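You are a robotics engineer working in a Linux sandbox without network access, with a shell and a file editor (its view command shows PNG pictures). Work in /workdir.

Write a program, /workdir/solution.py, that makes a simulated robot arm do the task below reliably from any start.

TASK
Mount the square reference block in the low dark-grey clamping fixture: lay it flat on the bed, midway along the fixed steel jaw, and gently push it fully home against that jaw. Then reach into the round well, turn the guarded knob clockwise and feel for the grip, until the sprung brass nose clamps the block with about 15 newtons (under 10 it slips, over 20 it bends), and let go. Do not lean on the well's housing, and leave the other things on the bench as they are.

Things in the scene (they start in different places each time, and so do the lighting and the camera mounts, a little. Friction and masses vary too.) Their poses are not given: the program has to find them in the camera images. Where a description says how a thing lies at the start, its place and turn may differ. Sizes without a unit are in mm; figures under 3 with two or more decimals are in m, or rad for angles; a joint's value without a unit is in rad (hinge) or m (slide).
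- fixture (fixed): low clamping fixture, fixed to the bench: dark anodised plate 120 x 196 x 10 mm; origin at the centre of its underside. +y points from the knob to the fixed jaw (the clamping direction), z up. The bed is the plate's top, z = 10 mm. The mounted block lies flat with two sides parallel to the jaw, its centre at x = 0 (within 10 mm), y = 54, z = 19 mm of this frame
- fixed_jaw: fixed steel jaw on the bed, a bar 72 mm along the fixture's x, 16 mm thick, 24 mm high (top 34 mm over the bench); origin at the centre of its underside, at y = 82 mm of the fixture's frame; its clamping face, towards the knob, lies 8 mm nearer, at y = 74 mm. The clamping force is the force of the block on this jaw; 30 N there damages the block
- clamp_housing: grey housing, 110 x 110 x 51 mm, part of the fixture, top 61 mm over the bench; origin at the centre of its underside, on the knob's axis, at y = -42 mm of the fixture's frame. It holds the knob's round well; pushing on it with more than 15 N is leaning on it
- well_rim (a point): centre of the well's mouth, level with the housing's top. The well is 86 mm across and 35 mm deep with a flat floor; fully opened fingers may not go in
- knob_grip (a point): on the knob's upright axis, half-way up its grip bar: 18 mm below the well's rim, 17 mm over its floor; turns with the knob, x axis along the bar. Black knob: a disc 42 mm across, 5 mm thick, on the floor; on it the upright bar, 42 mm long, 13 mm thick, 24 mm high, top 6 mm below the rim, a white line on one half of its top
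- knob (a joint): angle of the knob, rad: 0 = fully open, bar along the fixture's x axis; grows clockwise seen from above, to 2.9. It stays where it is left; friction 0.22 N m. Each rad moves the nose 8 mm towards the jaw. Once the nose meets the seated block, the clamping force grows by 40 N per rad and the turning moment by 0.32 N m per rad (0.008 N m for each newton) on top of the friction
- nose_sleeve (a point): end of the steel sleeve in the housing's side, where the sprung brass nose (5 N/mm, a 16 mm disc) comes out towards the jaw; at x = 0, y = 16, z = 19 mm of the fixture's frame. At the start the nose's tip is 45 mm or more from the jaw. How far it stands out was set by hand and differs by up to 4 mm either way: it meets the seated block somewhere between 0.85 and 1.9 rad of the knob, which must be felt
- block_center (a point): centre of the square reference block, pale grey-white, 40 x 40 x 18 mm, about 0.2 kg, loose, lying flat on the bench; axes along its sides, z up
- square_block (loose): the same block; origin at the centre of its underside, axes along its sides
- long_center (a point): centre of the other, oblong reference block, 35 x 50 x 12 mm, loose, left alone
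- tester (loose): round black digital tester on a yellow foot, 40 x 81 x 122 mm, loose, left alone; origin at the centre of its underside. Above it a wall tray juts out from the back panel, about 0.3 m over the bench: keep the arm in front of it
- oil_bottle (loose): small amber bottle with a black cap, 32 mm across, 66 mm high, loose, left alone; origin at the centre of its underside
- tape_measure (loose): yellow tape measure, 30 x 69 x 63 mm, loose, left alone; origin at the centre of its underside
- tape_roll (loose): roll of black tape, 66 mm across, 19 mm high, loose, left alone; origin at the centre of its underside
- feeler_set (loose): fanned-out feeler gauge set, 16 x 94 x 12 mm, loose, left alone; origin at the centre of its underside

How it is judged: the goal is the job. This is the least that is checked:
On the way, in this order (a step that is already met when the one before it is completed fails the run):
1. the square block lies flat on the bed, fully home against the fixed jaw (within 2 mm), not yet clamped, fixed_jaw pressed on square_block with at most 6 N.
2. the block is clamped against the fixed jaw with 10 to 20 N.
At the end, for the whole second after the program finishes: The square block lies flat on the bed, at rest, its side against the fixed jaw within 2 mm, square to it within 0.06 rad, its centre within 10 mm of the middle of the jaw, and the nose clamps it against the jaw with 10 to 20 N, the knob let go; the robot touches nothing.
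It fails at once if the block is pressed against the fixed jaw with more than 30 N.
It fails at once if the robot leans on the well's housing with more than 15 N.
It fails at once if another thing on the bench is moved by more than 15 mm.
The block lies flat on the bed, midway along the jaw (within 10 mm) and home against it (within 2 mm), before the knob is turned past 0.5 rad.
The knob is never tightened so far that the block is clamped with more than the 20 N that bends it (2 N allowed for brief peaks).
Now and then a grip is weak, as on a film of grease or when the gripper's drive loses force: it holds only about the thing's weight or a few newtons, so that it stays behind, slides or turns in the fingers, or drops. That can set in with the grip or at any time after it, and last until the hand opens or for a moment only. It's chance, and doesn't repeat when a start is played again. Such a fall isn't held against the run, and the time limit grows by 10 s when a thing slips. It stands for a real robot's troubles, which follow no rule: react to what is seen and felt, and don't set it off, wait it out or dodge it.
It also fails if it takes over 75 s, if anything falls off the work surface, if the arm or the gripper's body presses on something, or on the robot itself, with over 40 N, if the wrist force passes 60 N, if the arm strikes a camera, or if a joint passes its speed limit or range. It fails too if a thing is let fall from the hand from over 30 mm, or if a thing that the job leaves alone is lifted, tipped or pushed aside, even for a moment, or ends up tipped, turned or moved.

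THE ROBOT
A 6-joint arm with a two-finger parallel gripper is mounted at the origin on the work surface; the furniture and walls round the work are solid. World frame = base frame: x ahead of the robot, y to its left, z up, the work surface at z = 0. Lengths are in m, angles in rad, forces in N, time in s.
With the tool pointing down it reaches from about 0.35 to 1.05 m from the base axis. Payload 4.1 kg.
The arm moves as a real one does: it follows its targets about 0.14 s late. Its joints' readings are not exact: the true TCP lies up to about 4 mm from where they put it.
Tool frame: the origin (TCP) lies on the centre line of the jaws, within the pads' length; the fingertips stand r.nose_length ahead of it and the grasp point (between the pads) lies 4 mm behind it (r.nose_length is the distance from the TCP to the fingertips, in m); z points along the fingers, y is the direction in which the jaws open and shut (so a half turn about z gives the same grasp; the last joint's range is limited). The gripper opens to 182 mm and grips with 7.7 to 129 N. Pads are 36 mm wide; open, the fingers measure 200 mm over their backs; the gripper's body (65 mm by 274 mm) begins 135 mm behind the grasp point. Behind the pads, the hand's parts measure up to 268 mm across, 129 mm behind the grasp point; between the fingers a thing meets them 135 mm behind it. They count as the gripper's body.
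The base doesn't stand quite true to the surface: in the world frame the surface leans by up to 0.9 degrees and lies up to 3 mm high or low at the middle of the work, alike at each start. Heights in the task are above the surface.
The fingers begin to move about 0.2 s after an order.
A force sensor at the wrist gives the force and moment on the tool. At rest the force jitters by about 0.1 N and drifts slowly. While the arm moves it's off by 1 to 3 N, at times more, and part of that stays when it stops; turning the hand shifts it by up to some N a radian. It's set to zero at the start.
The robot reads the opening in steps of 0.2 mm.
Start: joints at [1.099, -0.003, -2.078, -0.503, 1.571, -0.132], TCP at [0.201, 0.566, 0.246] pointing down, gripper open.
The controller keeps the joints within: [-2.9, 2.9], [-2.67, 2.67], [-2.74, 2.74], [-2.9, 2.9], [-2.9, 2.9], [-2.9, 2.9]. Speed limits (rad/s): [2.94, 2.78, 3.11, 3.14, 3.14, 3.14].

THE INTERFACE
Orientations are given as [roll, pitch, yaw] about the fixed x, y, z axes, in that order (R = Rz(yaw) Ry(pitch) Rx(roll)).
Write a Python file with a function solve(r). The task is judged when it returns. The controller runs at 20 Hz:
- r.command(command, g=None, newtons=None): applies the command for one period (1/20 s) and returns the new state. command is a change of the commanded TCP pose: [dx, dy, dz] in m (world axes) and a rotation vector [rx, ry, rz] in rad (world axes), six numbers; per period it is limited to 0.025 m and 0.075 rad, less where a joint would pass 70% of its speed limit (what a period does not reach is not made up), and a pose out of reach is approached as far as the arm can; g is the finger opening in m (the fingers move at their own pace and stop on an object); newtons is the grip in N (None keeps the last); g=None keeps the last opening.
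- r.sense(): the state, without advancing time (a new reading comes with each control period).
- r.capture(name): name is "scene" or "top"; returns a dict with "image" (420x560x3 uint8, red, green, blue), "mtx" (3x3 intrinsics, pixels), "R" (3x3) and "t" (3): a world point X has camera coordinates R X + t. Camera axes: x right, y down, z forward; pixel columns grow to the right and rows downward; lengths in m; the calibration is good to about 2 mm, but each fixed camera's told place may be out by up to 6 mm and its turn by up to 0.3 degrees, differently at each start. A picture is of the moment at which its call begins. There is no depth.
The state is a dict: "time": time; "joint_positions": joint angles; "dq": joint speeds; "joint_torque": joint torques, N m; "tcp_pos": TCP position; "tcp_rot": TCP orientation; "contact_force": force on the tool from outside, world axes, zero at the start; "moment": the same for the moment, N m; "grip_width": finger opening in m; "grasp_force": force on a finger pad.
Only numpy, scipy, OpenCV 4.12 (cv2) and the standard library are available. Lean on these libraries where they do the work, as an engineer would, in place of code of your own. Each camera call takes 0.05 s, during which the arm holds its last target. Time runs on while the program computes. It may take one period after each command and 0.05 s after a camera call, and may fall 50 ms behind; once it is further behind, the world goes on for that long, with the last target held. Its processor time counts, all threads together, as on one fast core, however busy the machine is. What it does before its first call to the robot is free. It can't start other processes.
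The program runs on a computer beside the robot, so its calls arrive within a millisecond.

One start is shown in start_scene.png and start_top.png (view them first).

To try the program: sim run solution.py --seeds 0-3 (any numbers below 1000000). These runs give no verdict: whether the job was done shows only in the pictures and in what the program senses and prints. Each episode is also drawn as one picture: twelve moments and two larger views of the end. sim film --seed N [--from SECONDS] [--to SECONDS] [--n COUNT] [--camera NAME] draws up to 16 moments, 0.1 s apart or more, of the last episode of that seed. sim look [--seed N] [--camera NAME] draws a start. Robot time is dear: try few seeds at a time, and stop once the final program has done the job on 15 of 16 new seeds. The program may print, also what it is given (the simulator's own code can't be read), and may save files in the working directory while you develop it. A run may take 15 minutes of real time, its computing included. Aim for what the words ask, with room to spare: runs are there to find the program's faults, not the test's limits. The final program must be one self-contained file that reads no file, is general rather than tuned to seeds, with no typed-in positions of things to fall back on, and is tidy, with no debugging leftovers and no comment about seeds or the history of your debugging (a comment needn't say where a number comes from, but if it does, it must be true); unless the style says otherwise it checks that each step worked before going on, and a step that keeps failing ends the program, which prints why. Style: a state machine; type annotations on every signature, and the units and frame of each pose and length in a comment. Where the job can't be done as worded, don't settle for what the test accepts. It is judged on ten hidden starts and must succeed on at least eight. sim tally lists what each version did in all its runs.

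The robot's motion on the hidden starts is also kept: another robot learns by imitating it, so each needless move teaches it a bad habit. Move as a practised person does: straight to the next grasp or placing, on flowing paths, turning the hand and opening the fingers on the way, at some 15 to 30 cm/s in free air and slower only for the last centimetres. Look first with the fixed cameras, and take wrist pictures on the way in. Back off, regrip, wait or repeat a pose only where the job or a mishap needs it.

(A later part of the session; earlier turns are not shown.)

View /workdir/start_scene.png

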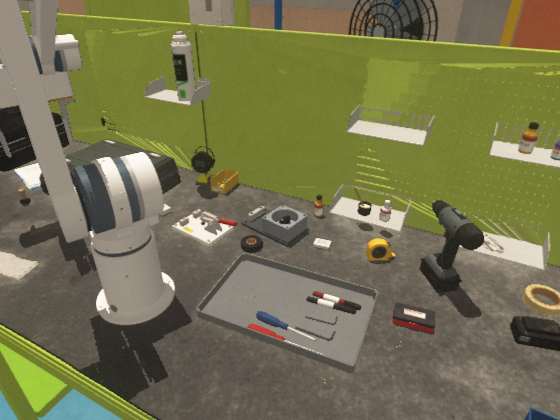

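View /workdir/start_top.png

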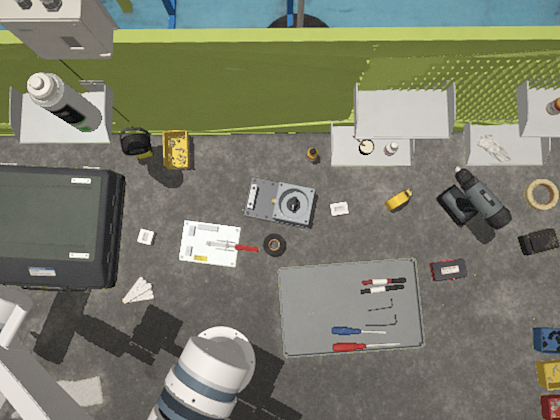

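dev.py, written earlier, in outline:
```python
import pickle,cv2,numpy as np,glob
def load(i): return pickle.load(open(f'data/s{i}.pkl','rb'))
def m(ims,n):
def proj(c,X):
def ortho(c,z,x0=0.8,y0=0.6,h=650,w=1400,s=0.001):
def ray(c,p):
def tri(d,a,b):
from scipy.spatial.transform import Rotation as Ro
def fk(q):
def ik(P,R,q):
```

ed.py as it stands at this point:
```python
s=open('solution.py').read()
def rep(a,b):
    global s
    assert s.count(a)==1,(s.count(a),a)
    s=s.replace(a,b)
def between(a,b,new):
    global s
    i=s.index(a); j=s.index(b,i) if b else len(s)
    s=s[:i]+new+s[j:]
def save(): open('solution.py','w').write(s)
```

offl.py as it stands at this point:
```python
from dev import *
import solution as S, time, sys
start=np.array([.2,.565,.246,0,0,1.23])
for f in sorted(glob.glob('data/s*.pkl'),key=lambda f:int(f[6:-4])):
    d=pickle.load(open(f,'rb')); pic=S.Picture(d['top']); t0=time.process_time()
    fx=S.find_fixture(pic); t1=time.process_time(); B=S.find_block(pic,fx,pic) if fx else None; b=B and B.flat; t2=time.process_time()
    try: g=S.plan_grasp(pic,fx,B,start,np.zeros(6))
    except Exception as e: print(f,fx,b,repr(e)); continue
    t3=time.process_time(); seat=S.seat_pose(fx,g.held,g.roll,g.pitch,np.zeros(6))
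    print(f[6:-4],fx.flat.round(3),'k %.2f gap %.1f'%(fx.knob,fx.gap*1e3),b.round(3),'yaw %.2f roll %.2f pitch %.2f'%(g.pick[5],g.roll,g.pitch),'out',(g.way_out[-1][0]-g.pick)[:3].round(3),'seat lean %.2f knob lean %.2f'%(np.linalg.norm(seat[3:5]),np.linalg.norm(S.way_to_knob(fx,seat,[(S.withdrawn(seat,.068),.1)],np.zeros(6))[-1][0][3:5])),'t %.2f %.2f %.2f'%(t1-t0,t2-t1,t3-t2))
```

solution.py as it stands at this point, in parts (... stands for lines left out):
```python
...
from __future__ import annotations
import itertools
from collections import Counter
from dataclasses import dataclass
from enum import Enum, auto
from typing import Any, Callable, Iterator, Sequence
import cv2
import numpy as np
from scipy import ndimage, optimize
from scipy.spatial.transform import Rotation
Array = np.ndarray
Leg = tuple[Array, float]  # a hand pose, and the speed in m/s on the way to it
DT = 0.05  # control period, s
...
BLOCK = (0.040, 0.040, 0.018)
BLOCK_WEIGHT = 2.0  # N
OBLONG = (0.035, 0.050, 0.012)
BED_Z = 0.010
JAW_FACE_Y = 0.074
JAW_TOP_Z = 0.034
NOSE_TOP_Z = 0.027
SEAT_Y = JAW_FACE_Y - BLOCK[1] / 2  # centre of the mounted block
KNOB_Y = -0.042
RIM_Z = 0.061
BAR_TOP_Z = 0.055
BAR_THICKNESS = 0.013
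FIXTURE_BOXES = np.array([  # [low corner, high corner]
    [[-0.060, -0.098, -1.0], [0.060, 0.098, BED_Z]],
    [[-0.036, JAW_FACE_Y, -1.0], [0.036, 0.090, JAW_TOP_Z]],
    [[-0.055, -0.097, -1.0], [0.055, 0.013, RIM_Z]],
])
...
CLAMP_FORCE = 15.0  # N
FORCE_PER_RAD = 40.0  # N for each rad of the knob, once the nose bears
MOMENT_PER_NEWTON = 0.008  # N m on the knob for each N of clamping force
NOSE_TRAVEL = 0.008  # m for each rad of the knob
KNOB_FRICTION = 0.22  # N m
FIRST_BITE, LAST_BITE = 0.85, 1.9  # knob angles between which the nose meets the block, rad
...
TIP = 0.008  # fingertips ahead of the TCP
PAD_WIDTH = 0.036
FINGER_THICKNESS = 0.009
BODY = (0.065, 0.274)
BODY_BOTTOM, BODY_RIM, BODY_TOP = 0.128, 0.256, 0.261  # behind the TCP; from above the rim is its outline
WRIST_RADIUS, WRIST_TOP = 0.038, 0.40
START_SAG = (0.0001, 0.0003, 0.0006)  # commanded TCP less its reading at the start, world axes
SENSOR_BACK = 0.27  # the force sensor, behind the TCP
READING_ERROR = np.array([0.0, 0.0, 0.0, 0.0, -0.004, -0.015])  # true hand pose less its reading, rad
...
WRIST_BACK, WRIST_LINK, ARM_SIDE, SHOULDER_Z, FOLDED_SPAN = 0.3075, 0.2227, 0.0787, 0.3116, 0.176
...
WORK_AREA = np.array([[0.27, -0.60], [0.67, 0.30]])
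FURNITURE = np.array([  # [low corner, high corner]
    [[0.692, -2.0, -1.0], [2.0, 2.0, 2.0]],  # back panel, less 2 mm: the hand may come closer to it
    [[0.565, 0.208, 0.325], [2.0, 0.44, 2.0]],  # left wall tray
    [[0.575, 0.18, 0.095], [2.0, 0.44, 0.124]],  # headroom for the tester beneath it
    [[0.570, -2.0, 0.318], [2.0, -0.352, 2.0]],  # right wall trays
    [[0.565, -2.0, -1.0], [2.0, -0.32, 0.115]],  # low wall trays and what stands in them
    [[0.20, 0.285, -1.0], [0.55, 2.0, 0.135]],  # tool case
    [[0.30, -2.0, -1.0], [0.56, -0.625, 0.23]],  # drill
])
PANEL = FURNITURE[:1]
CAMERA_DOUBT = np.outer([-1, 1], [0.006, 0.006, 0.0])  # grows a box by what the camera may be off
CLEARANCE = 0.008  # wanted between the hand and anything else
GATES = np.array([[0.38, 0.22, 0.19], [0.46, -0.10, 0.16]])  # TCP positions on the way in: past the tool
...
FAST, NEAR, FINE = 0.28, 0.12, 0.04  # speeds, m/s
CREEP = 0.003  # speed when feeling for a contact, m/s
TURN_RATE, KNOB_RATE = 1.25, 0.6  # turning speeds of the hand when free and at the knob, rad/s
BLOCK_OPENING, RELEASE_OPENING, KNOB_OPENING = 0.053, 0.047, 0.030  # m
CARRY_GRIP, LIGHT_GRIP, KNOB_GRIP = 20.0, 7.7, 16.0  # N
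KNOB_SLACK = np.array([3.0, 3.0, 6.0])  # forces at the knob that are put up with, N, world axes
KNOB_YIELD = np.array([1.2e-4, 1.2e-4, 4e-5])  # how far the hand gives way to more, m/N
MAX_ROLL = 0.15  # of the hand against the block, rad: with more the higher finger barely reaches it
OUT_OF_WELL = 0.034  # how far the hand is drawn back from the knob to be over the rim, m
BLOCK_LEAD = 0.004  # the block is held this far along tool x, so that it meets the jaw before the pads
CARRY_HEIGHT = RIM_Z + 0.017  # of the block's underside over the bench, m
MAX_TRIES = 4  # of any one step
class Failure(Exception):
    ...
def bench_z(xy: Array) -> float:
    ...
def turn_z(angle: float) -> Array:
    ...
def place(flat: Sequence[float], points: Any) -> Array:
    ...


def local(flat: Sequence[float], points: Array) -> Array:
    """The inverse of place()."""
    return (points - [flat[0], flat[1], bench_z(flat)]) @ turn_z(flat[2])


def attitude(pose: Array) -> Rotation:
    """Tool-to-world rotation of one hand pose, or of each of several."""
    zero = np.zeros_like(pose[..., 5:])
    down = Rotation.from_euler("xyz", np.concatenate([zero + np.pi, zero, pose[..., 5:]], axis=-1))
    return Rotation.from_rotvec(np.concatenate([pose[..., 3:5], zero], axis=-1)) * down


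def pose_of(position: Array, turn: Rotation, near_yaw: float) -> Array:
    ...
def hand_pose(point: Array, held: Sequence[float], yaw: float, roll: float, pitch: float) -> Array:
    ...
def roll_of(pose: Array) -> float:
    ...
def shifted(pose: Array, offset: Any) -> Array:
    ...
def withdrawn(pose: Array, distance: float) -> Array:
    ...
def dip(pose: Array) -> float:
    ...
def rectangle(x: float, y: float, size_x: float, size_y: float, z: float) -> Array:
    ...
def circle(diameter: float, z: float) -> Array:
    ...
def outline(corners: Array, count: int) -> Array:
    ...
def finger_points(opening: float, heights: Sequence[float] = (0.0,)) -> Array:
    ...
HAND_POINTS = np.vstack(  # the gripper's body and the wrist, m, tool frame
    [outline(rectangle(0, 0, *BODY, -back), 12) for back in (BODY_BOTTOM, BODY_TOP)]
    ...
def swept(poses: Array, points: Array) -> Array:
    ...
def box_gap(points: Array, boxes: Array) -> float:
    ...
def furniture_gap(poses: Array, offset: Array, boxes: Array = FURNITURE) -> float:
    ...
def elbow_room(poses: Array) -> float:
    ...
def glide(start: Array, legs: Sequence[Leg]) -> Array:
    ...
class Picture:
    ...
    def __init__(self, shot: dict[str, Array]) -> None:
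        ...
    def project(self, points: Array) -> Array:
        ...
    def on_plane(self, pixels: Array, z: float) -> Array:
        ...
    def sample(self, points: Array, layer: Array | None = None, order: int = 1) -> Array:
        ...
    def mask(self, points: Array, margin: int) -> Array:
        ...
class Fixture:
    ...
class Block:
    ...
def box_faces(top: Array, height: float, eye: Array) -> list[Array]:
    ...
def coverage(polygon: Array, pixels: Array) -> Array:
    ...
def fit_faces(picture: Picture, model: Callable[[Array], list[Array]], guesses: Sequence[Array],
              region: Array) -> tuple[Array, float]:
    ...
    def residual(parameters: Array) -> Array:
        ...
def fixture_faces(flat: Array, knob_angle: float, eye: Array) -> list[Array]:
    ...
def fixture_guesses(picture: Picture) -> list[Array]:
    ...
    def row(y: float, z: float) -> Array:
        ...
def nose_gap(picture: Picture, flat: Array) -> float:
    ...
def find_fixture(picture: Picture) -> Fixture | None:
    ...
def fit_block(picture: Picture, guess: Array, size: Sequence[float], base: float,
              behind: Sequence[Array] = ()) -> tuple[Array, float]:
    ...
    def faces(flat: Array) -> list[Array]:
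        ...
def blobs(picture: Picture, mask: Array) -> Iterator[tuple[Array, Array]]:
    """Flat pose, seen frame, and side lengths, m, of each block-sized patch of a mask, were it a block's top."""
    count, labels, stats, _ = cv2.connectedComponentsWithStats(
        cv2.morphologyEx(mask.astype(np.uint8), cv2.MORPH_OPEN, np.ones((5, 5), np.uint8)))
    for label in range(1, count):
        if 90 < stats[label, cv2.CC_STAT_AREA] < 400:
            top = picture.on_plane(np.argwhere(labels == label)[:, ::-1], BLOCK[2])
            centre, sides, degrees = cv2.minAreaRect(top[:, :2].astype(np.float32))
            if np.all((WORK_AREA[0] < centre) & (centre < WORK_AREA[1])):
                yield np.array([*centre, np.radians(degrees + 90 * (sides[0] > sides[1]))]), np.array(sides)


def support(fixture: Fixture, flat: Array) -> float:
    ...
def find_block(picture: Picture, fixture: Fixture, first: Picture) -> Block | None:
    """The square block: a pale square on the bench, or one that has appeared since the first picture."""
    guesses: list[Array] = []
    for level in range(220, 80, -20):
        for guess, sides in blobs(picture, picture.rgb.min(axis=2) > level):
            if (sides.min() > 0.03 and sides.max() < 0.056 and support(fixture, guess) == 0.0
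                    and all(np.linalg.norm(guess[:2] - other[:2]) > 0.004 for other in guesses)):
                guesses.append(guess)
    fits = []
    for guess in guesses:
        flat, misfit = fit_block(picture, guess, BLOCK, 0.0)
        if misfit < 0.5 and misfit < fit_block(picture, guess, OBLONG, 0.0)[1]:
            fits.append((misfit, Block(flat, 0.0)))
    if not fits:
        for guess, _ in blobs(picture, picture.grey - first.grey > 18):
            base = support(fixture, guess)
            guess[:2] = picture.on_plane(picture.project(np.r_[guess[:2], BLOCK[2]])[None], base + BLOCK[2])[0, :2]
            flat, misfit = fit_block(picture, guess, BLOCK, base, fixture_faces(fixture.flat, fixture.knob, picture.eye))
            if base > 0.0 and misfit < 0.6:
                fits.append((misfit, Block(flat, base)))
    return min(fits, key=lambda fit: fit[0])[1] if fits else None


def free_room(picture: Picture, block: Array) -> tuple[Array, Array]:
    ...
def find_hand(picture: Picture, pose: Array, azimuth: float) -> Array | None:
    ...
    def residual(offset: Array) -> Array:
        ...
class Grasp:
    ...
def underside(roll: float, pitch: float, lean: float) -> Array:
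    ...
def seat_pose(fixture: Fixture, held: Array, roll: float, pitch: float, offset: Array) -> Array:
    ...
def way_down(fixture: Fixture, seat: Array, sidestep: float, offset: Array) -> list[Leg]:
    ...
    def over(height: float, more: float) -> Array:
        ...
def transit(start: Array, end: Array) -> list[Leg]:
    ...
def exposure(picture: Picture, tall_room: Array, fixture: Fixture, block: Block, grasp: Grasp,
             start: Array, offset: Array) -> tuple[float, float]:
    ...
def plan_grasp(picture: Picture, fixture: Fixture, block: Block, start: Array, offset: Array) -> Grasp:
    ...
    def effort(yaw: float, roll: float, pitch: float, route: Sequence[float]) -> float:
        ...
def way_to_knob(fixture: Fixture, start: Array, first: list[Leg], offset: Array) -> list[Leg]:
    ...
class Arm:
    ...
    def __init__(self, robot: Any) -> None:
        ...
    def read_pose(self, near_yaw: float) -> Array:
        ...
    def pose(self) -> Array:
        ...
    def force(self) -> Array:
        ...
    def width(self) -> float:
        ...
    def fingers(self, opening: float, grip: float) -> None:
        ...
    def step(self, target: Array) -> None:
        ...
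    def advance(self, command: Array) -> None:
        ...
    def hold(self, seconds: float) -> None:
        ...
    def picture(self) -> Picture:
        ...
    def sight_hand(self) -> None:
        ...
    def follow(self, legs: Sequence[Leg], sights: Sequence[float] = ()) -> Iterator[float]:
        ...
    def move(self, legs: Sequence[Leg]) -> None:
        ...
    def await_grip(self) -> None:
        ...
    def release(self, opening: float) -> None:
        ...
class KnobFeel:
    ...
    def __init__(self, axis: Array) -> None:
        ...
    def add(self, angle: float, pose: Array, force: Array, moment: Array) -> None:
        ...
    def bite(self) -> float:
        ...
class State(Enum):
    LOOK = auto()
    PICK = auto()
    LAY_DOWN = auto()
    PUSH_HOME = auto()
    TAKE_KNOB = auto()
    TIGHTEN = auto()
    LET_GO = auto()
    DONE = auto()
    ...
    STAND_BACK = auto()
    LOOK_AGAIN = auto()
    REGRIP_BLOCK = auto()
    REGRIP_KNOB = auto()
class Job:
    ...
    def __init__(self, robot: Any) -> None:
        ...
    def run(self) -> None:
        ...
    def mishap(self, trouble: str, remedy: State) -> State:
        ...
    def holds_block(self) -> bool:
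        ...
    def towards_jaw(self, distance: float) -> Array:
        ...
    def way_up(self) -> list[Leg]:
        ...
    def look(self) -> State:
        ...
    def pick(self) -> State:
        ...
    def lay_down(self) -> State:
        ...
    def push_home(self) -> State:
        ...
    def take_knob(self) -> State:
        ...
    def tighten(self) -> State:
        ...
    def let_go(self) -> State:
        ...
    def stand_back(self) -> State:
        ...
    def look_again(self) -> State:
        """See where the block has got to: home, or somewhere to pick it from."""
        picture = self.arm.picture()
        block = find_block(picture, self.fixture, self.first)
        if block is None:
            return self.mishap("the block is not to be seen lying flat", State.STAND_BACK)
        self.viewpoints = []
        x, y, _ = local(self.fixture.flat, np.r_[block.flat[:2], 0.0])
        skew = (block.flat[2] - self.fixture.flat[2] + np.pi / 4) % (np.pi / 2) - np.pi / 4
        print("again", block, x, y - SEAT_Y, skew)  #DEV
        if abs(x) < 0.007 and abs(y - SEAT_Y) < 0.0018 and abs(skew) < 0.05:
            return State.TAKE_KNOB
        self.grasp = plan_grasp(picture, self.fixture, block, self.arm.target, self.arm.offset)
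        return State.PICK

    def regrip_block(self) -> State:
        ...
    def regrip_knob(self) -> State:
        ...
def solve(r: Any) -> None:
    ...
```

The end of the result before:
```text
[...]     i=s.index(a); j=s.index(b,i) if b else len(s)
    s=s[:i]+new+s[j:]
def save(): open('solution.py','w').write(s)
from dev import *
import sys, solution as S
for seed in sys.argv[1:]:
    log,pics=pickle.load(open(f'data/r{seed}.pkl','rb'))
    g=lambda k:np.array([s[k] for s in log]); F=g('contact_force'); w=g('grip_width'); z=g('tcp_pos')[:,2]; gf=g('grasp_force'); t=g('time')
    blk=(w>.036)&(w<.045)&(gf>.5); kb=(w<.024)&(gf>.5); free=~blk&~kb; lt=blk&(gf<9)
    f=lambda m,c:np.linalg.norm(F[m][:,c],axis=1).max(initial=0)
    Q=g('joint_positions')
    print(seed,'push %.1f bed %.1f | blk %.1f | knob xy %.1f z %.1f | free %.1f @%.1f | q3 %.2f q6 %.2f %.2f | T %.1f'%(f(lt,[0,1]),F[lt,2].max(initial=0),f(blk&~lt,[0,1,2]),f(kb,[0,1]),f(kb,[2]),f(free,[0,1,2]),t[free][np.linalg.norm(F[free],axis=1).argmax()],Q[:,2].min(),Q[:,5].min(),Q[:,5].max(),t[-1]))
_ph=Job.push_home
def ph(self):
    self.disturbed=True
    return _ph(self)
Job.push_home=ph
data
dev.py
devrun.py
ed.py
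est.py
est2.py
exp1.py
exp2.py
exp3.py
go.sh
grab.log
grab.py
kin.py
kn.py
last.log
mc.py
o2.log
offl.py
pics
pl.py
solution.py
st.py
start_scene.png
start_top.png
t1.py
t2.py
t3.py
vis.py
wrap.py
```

```bash
cd /workdir && export OMP_NUM_THREADS=1 OPENBLAS_NUM_THREADS=1 && cat > /tmp/a.py <<'E'
import sys; sys.path.insert(0,'/workdir')
from dev import *
import solution as S
d=load(3); pic=S.Picture(d['top']); fx=S.find_fixture(pic)
for level in range(220,80,-20):
    for g,s in S.blobs(pic,pic.rgb.min(axis=2)>level):
        print(level,g,s, S.fit_block(pic,g,S.BLOCK,0), S.fit_block(pic,g,S.OBLONG,0)[1])
p=pic.project(np.array([.521,-.492,.018])).astype(int); print(p)
c=d['top']['image'][p[1]-35:p[1]+35,p[0]-35:p[0]+35,::-1]
cv2.imwrite('pics/z.png',cv2.resize(c,None,fx=10,fy=10,interpolation=cv2.INTER_NEAREST))
E
python3 /tmp/a.py
```

View /workdir/pics/z.png

```text
220 [ 0.6005 -0.3629  1.5452] [0.048  0.0552] (array([ 0.6003, -0.362 ,  1.5498]), 0.9029956043568829) 0.8612661789469038
200 [0.3161 0.1939 3.0529] [0.073  0.0581] (array([0.3156, 0.1921, 3.0136]), 0.9011562694050942) 0.9029996033179198
180 [ 0.5168 -0.4918  1.5349] [0.0358 0.0363] (array([ 0.5191, -0.4913,  1.5112]), 0.7137193336539227) 0.7374867625099327
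180 [0.4968 0.1326 3.1281] [0.0479 0.0332] (array([0.4977, 0.1327, 3.1391]), 0.539683486803014) 0.27160602754971214
160 [ 0.5206 -0.4911  2.3251] [0.04   0.0386] (array([ 0.5208, -0.4921,  2.4076]), 0.2953330268221975) 0.5654705568538665
160 [0.4968 0.1325 3.1281] [0.0483 0.0332] (array([0.4977, 0.1328, 3.1387]), 0.5393780037412682) 0.27071332449147434
140 [ 0.6128 -0.0487  1.5657] [0.0332 0.0337] (array([ 0.6088, -0.0529,  1.5904]), 0.9123058754133877) 0.8938995608403053
140 [ 0.5204 -0.4912  2.4363] [0.0425 0.0417] (array([ 0.5208, -0.4921,  2.4074]), 0.2954009043329077) 0.5710743816437797
140 [0.4968 0.1327 3.1281] [0.0487 0.0332] (array([0.4977, 0.1327, 3.1394]), 0.5394202991408648) 0.27177638430254575
120 [0.6302 0.0482 0.5378] [0.0439 0.0753] (array([0.6291, 0.0495, 0.5427]), 0.9880330826911421) 0.9753383712509238
120 [0.4983 0.1339 3.1281] [0.0512 0.0362] (array([0.4977, 0.1328, 3.1383]), 0.5394967563535717) 0.2733022834337297
120 [0.4758 0.1767 1.7486] [0.0455 0.0279] (array([0.4991, 0.1765, 1.7121]), 0.7650582277608828) 0.9242093133558982
[391 181]
```

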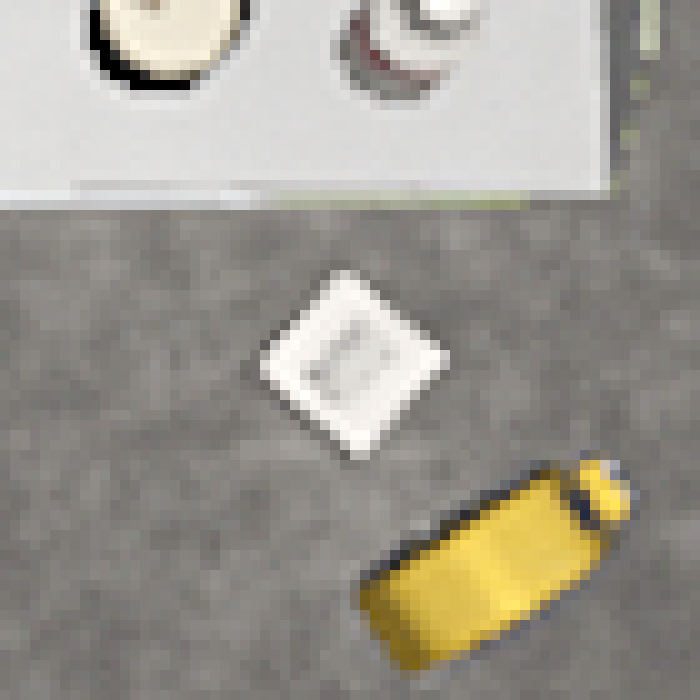

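```bash
cd /workdir && export OMP_NUM_THREADS=1 OPENBLAS_NUM_THREADS=1 && cat > /tmp/e.py <<'E'
import sys; sys.path.insert(0,'/workdir')
from ed import *
rep('''    count, labels, stats, _ = cv2.connectedComponentsWithStats(
        cv2.morphologyEx(mask.astype(np.uint8), cv2.MORPH_OPEN, np.ones((5, 5), np.uint8)))
''','''    solid = cv2.morphologyEx(mask.astype(np.uint8), cv2.MORPH_OPEN, np.ones((5, 5), np.uint8))
    count, labels, stats, _ = cv2.connectedComponentsWithStats(solid)
''')
rep('''                    and all(np.linalg.norm(guess[:2] - other[:2]) > 0.004 for other in guesses)):''',
'''                    and all(np.linalg.norm(guess[:2] - other[:2]) > 0.003 or abs(skew(guess, other)) > 0.1
                            for other in guesses)):''')
rep('''def attitude(pose''','''def skew(flat: Array, other: Array) -> float:
    """The least turn, rad, that makes one flat pose square to another."""
    return float((flat[2] - other[2] + np.pi / 4) % (np.pi / 2) - np.pi / 4)


def attitude(pose''')
rep('''        skew = (block.flat[2] - self.fixture.flat[2] + np.pi / 4) % (np.pi / 2) - np.pi / 4
        print("again", block, x, y - SEAT_Y, skew)  #DEV
        if abs(x) < 0.007 and abs(y - SEAT_Y) < 0.0018 and abs(skew) < 0.05:''','''        print("again", block, x, y - SEAT_Y, skew(block.flat, self.fixture.flat))  #DEV
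        if abs(x) < 0.007 and abs(y - SEAT_Y) < 0.0018 and abs(skew(block.flat, self.fixture.flat)) < 0.05:''')
save()
E
python3 /tmp/e.py; python3 offl.py
```

```text
0 [ 0.511 -0.121 -0.294] k 0.04 gap 48.7 [ 0.486 -0.296  1.186] yaw 1.19 roll 0.00 pitch -0.16 out [0.005 0.012 0.077] seat lean 0.16 knob lean 0.00 t 0.31 0.34 0.32
1 [ 0.546 -0.121  0.267] k 0.16 gap 51.7 [ 0.39  -0.374  1.279] yaw 1.28 roll 0.08 pitch 0.00 out [-0.006  0.002  0.078] seat lean 0.08 knob lean 0.10 t 0.34 0.35 0.11
2 [ 0.543 -0.091 -0.243] k 0.15 gap 50.3 [ 0.444 -0.245  2.925] yaw 1.35 roll 0.09 pitch 0.00 out [-0.007  0.002  0.078] seat lean 0.09 knob lean 0.00 t 0.33 0.37 0.10
3 [ 0.569 -0.05   0.057] k 0.17 gap 48.1 [ 0.521 -0.492  2.408] yaw 0.84 roll 0.08 pitch 0.08 out [-0.122  0.06   0.034] seat lean 0.17 knob lean 0.20 t 0.43 0.36 1.54
4 [ 0.545 -0.088 -0.255] k 0.15 gap 45.8 [ 0.503 -0.239  0.853] yaw 0.85 roll 0.10 pitch 0.00 out [-0.006  0.005  0.078] seat lean 0.10 knob lean 0.00 t 0.34 0.37 0.10
5 [ 0.544 -0.125 -0.13 ] k 0.18 gap 46.0 [0.517 0.035 2.345] yaw 0.77 roll 0.05 pitch 0.00 out [-0.003  0.003  0.078] seat lean 0.05 knob lean 0.00 t 0.29 0.42 0.10
6 [ 0.533 -0.09  -0.073] k 0.20 gap 47.1 [0.503 0.226 0.161] yaw 1.73 roll 0.00 pitch 0.00 out [-0.12  -0.06   0.034] seat lean 0.00 knob lean 0.00 t 0.32 0.31 0.18
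7 [ 0.553 -0.102 -0.161] k 0.10 gap 50.4 [ 0.378 -0.325  2.169] yaw 0.60 roll 0.12 pitch 0.00 out [-0.005  0.008  0.077] seat lean 0.12 knob lean 0.03 t 0.26 0.34 0.10
8 [ 0.563 -0.1    0.176] k 0.08 gap 48.1 [0.474 0.182 1.184] yaw 1.18 roll 0.08 pitch 0.00 out [-0.006  0.002  0.078] seat lean 0.08 knob lean 0.19 t 0.27 0.30 0.09
9 [ 0.505 -0.143  0.164] k 0.21 gap 46.1 [0.47  0.204 1.989] yaw 0.42 roll 0.00 pitch 0.00 out [0.    0.    0.078] seat lean 0.00 knob lean 0.00 t 0.33 0.37 0.20
10 [ 0.526 -0.175 -0.212] k 0.13 gap 47.3 [ 0.396 -0.207  0.656] yaw 0.66 roll 0.00 pitch 0.00 out [-0.     0.     0.078] seat lean 0.00 knob lean 0.00 t 0.24 0.41 0.10
11 [ 0.484 -0.069 -0.277] k 0.05 gap 52.9 [0.392 0.189 2.676] yaw 2.68 roll 0.00 pitch 0.00 out [ 0.    -0.     0.078] seat lean 0.00 knob lean 0.00 t 0.41 0.28 0.15
12 [ 0.577 -0.033 -0.195] k 0.06 gap 51.0 [ 0.502 -0.217  2.398] yaw 0.83 roll 0.15 pitch 0.00 out [-0.009  0.008  0.077] seat lean 0.28 knob lean 0.19 t 0.31 0.37 0.11
13 [ 0.502 -0.033 -0.144] k 0.10 gap 47.6 [ 0.533 -0.204  1.452] yaw 1.45 roll 0.00 pitch 0.00 out [0.    0.    0.078] seat lean 0.00 knob lean 0.00 t 0.28 0.45 0.14
14 [ 0.477 -0.207  0.225] k 0.10 gap 50.5 [0.529 0.056 2.566] yaw 1.00 roll 0.00 pitch 0.00 out [0.    0.    0.078] seat lean 0.00 knob lean 0.02 t 0.29 0.27 0.09
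15 [ 0.576 -0.109 -0.268] k 0.18 gap 52.9 [0.55  0.218 2.167] yaw 0.59 roll -0.08 pitch 0.16 out [-0.122 -0.063  0.034] seat lean 0.30 knob lean 0.16 t 0.40 0.45 1.29
100 [ 0.505 -0.05  -0.272] k 0.17 gap 49.1 [0.413 0.185 1.138] yaw 1.14 roll 0.00 pitch 0.00 out [-0.     0.     0.078] seat lean 0.00 knob lean 0.00 t 0.34 0.43 0.09
101 [ 0.507 -0.091  0.061] k 0.02 gap 48.0 [ 0.434 -0.473  2.818] yaw 1.25 roll 0.00 pitch 0.00 out [-0.07  0.04  0.06] seat lean 0.00 knob lean 0.00 t 0.27 0.46 0.14
102 [ 0.533 -0.067 -0.12 ] k 0.12 gap 46.6 [ 0.365 -0.304  0.508] yaw 0.51 roll 0.00 pitch 0.00 out [0.    0.    0.078] seat lean 0.00 knob lean 0.00 t 0.31 0.23 0.09
data/s103.pkl Fixture(flat=array([ 0.5232, -0.1641,  0.2185]), knob=0.20116939495765396, gap=0.051140189091687355) [0.613  0.038  0.7067] Failure('there is no room for the hand round the block')
104 [ 0.481 -0.075 -0.224] k 0.16 gap 52.1 [ 0.488  0.114 -0.553] yaw 1.02 roll 0.00 pitch 0.00 out [-0.     0.     0.078] seat lean 0.00 knob lean 0.00 t 0.29 0.35 0.11
105 [ 0.522 -0.09   0.003] k 0.10 gap 51.7 [ 0.48  -0.281  2.549] yaw 0.98 roll 0.15 pitch 0.00 out [-0.01   0.007  0.077] seat lean 0.15 knob lean 0.00 t 0.25 0.48 0.15
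106 [ 0.536 -0.133 -0.026] k 0.06 gap 52.5 [0.447 0.151 2.39 ] yaw 0.82 roll 0.00 pitch 0.00 out [-0.     0.     0.078] seat lean 0.00 knob lean 0.00 t 0.32 0.28 0.09
107 [ 0.552 -0.088  0.14 ] k 0.08 gap 49.3 [ 0.499 -0.377  2.279] yaw 0.71 roll 0.01 pitch 0.16 out [-0.074  0.037  0.06 ] seat lean 0.16 knob lean 0.11 t 0.32 0.37 0.51
108 [ 0.532 -0.164 -0.085] k 0.04 gap 46.5 [ 0.341 -0.324  2.604] yaw 1.03 roll 0.00 pitch 0.00 out [-0.     0.     0.078] seat lean 0.00 knob lean 0.00 t 0.32 0.35 0.09
109 [ 0.501 -0.133 -0.096] k 0.06 gap 48.7 [0.392 0.175 0.239] yaw 1.81 roll 0.00 pitch 0.00 out [-0.     0.     0.078] seat lean 0.00 knob lean 0.00 t 0.29 0.30 0.09
110 [ 0.573 -0.119  0.004] k 0.07 gap 50.7 [0.445 0.136 2.084] yaw 2.08 roll 0.15 pitch 0.00 out [-0.01  -0.006  0.077] seat lean 0.17 knob lean 0.21 t 0.32 0.51 0.10
111 [ 0.544 -0.069  0.084] k 0.02 gap 51.2 [0.473 0.095 2.361] yaw 0.79 roll 0.00 pitch 0.00 out [-0.     0.     0.078] seat lean 0.00 knob lean 0.04 t 0.34 0.36 0.16
112 [ 0.57  -0.027 -0.285] k 0.20 gap 45.4 [0.468 0.16  1.636] yaw 1.64 roll 0.15 pitch 0.00 out [-0.012 -0.001  0.077] seat lean 0.27 knob lean 0.11 t 0.35 0.25 0.11
113 [ 0.528 -0.094  0.067] k 0.10 gap 52.8 [ 0.518 -0.41   2.617] yaw -0.52 roll 0.00 pitch 0.00 out [-0.07  0.04  0.06] seat lean 0.00 knob lean 0.00 t 0.28 0.36 0.67
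114 [ 0.53  -0.165  0.122] k 0.08 gap 52.1 [0.484 0.043 0.304] yaw 1.87 roll 0.08 pitch 0.00 out [-0.006 -0.002  0.078] seat lean 0.08 knob lean 0.00 t 0.27 0.33 0.11
115 [ 0.575 -0.193  0.192] k 0.05 gap 51.6 [ 0.409 -0.26   3.313] yaw 1.74 roll 0.15 pitch 0.00 out [-0.011 -0.002  0.077] seat lean 0.15 knob lean 0.29 t 0.29 0.30 0.10
116 [ 0.519 -0.084  0.267] k 0.19 gap 53.4 [ 0.363 -0.267  2.262] yaw 0.69 roll 0.00 pitch 0.00 out [-0.     0.     0.078] seat lean 0.00 knob lean 0.00 t 0.27 0.38 0.09
117 [ 0.48  -0.075 -0.086] k 0.18 gap 46.2 [ 0.478 -0.283  2.082] yaw 0.51 roll 0.00 pitch 0.00 out [-0.05   0.     0.078] seat lean 0.00 knob lean 0.00 t 0.27 0.29 0.12
118 [ 0.507 -0.028 -0.171] k 0.17 gap 50.2 [ 0.45  -0.415  2.71 ] yaw 1.14 roll 0.15 pitch 0.00 out [-0.011  0.005  0.077] seat lean 0.15 knob lean 0.00 t 0.34 0.40 0.16
119 [ 0.575 -0.148 -0.214] k 0.11 gap 49.0 [0.524 0.038 1.674] yaw 1.67 roll 0.15 pitch 0.00 out [-0.012 -0.001  0.077] seat lean 0.27 knob lean 0.17 t 0.31 0.38 0.12
120 [ 0.548 -0.202  0.096] k 0.01 gap 50.5 [0.462 0.22  0.751] yaw 0.75 roll 0.00 pitch 0.00 out [-0.     0.     0.078] seat lean 0.00 knob lean 0.22 t 0.50 0.32 0.09
121 [ 0.585 -0.084  0.045] k 0.14 gap 47.8 [ 0.505 -0.369  1.539] yaw 1.54 roll 0.08 pitch 0.00 out [-0.122  0.06   0.034] seat lean 0.24 knob lean 0.30 t 0.24 0.40 0.31
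122 [ 0.521 -0.165 -0.175] k 0.08 gap 47.8 [0.441 0.237 3.021] yaw 1.45 roll 0.00 pitch 0.00 out [-0.07 -0.04  0.06] seat lean 0.00 knob lean 0.00 t 0.33 0.24 0.13
123 [ 0.541 -0.056 -0.185] k 0.03 gap 48.8 [ 0.462 -0.301  0.927] yaw 0.93 roll 0.15 pitch 0.00 out [-0.009  0.007  0.077] seat lean 0.15 knob lean 0.00 t 0.32 0.36 0.13
124 [ 0.568 -0.124  0.146] k 0.04 gap 48.9 [0.453 0.145 2.578] yaw 1.01 roll 0.12 pitch 0.00 out [-0.008  0.005  0.077] seat lean 0.12 knob lean 0.22 t 0.26 0.34 0.13
125 [ 0.485 -0.109 -0.189] k 0.16 gap 51.2 [ 0.415 -0.489  0.548] yaw 0.55 roll 0.15 pitch 0.00 out [-0.006  0.01   0.077] seat lean 0.15 knob lean 0.00 t 0.33 0.45 0.11
126 [ 0.514 -0.113  0.288] k 0.09 gap 52.6 [0.506 0.087 0.985] yaw 0.98 roll 0.00 pitch 0.00 out [0.    0.    0.078] seat lean 0.00 knob lean 0.00 t 0.29 0.31 0.09
127 [ 0.539 -0.174  0.247] k 0.09 gap 47.9 [0.382 0.193 0.907] yaw 0.91 roll 0.00 pitch 0.00 out [-0.     0.     0.078] seat lean 0.00 knob lean 0.16 t 0.32 0.36 0.09
128 [ 0.565 -0.168 -0.056] k 0.12 gap 52.9 [0.53  0.048 2.559] yaw 0.99 roll 0.15 pitch 0.00 out [-0.01   0.006  0.077] seat lean 0.15 knob lean 0.14 t 0.25 0.34 0.10
129 [ 0.519 -0.051  0.237] k 0.18 gap 46.7 [ 0.478 -0.263  0.432] yaw 2.00 roll 0.00 pitch 0.00 out [-0.     0.     0.078] seat lean 0.00 knob lean 0.00 t 0.27 0.36 0.09
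130 [ 0.484 -0.145 -0.059] k 0.08 gap 47.2 [0.481 0.189 0.611] yaw 0.61 roll 0.00 pitch 0.00 out [0.    0.    0.078] seat lean 0.00 knob lean 0.00 t 0.25 0.44 0.10
131 [ 0.491 -0.025 -0.209] k 0.10 gap 49.7 [0.371 0.205 2.769] yaw 1.20 roll 0.00 pitch 0.00 out [-0.     0.     0.078] seat lean 0.00 knob lean 0.00 t 0.35 0.33 0.09
132 [ 0.515 -0.078  0.229] k 0.12 gap 48.7 [0.48  0.153 1.134] yaw 1.13 roll 0.00 pitch 0.00 out [-0.     0.     0.078] seat lean 0.00 knob lean 0.00 t 0.28 0.34 0.09
133 [ 0.596 -0.027  0.049] k 0.17 gap 51.9 [ 0.509 -0.396  1.033] yaw 1.03 roll 0.00 pitch 0.00 out [-0.12   0.06   0.034] seat lean 0.30 knob lean 0.37 t 0.29 0.38 0.44
134 [ 0.478 -0.197  0.168] k 0.03 gap 48.5 [0.471 0.088 0.54 ] yaw 2.11 roll 0.08 pitch 0.00 out [-0.005 -0.003  0.078] seat lean 0.08 knob lean 0.00 t 0.34 0.28 0.10
135 [ 0.543 -0.189  0.299] k 0.14 gap 51.9 [0.503 0.099 0.981] yaw 0.98 roll 0.00 pitch 0.00 out [0.    0.    0.078] seat lean 0.00 knob lean 0.21 t 0.31 0.27 0.09
136 [ 0.525 -0.059 -0.069] k 0.09 gap 49.7 [ 0.547 -0.216  2.224] yaw 2.22 roll 0.00 pitch 0.00 out [ 0.    -0.     0.078] seat lean 0.00 knob lean 0.00 t 0.28 0.29 0.11
137 [ 0.568 -0.123  0.077] k 0.08 gap 52.5 [0.468 0.203 1.556] yaw 1.56 roll 0.15 pitch 0.00 out [-0.054  0.     0.078] seat lean 0.15 knob lean 0.20 t 0.29 0.39 0.20
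138 [ 0.559 -0.174  0.268] k 0.07 gap 50.1 [ 0.406 -0.235  0.088] yaw 1.66 roll 0.02 pitch 0.00 out [-0.002 -0.     0.078] seat lean 0.02 knob lean 0.21 t 0.32 0.39 0.10
139 [ 0.49  -0.149 -0.253] k 0.24 gap 51.9 [ 0.53  -0.39   2.601] yaw -0.54 roll 0.00 pitch 0.16 out [-0.054  0.002  0.078] seat lean 0.16 knob lean 0.00 t 0.35 0.32 1.31
140 [ 0.57  -0.11  -0.157] k 0.12 gap 49.7 [0.497 0.066 0.523] yaw 2.09 roll 0.15 pitch 0.00 out [-0.01  -0.006  0.077] seat lean 0.23 knob lean 0.15 t 0.37 0.37 0.11
141 [ 0.567 -0.059 -0.191] k 0.19 gap 48.8 [ 0.417 -0.231  1.247] yaw 1.25 roll 0.08 pitch 0.00 out [-0.006  0.002  0.078] seat lean 0.22 knob lean 0.12 t 0.35 0.44 0.14
142 [ 0.52  -0.074  0.276] k 0.13 gap 47.8 [0.503 0.242 1.98 ] yaw 1.98 roll 0.00 pitch 0.00 out [-0.12  -0.06   0.034] seat lean 0.00 knob lean 0.00 t 0.30 0.40 0.23
143 [ 0.498 -0.14   0.091] k 0.06 gap 47.9 [ 0.46  -0.379  2.654] yaw 1.08 roll 0.15 pitch 0.00 out [-0.01   0.005  0.077] seat lean 0.15 knob lean 0.00 t 0.35 0.34 0.16
144 [ 0.49  -0.11  -0.241] k 0.08 gap 48.4 [ 0.491 -0.387  0.965] yaw -0.61 roll 0.00 pitch 0.00 out [-0.05   0.     0.078] seat lean 0.00 knob lean 0.00 t 0.34 0.30 0.82
145 [ 0.543 -0.04  -0.175] k 0.12 gap 53.0 [ 0.468 -0.277  1.207] yaw 1.21 roll 0.15 pitch 0.00 out [-0.011  0.004  0.077] seat lean 0.15 knob lean 0.00 t 0.29 0.31 0.12
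146 [ 0.539 -0.112 -0.088] k 0.15 gap 47.8 [ 0.42  -0.482  2.672] yaw 1.10 roll 0.00 pitch 0.00 out [-0.07  0.04  0.06] seat lean 0.00 knob lean 0.00 t 0.28 0.32 0.14
147 [ 0.511 -0.17   0.029] k 0.05 gap 53.2 [0.473 0.215 2.189] yaw 0.62 roll 0.00 pitch 0.00 out [-0.     0.     0.078] seat lean 0.00 knob lean 0.00 t 0.26 0.28 0.11
```

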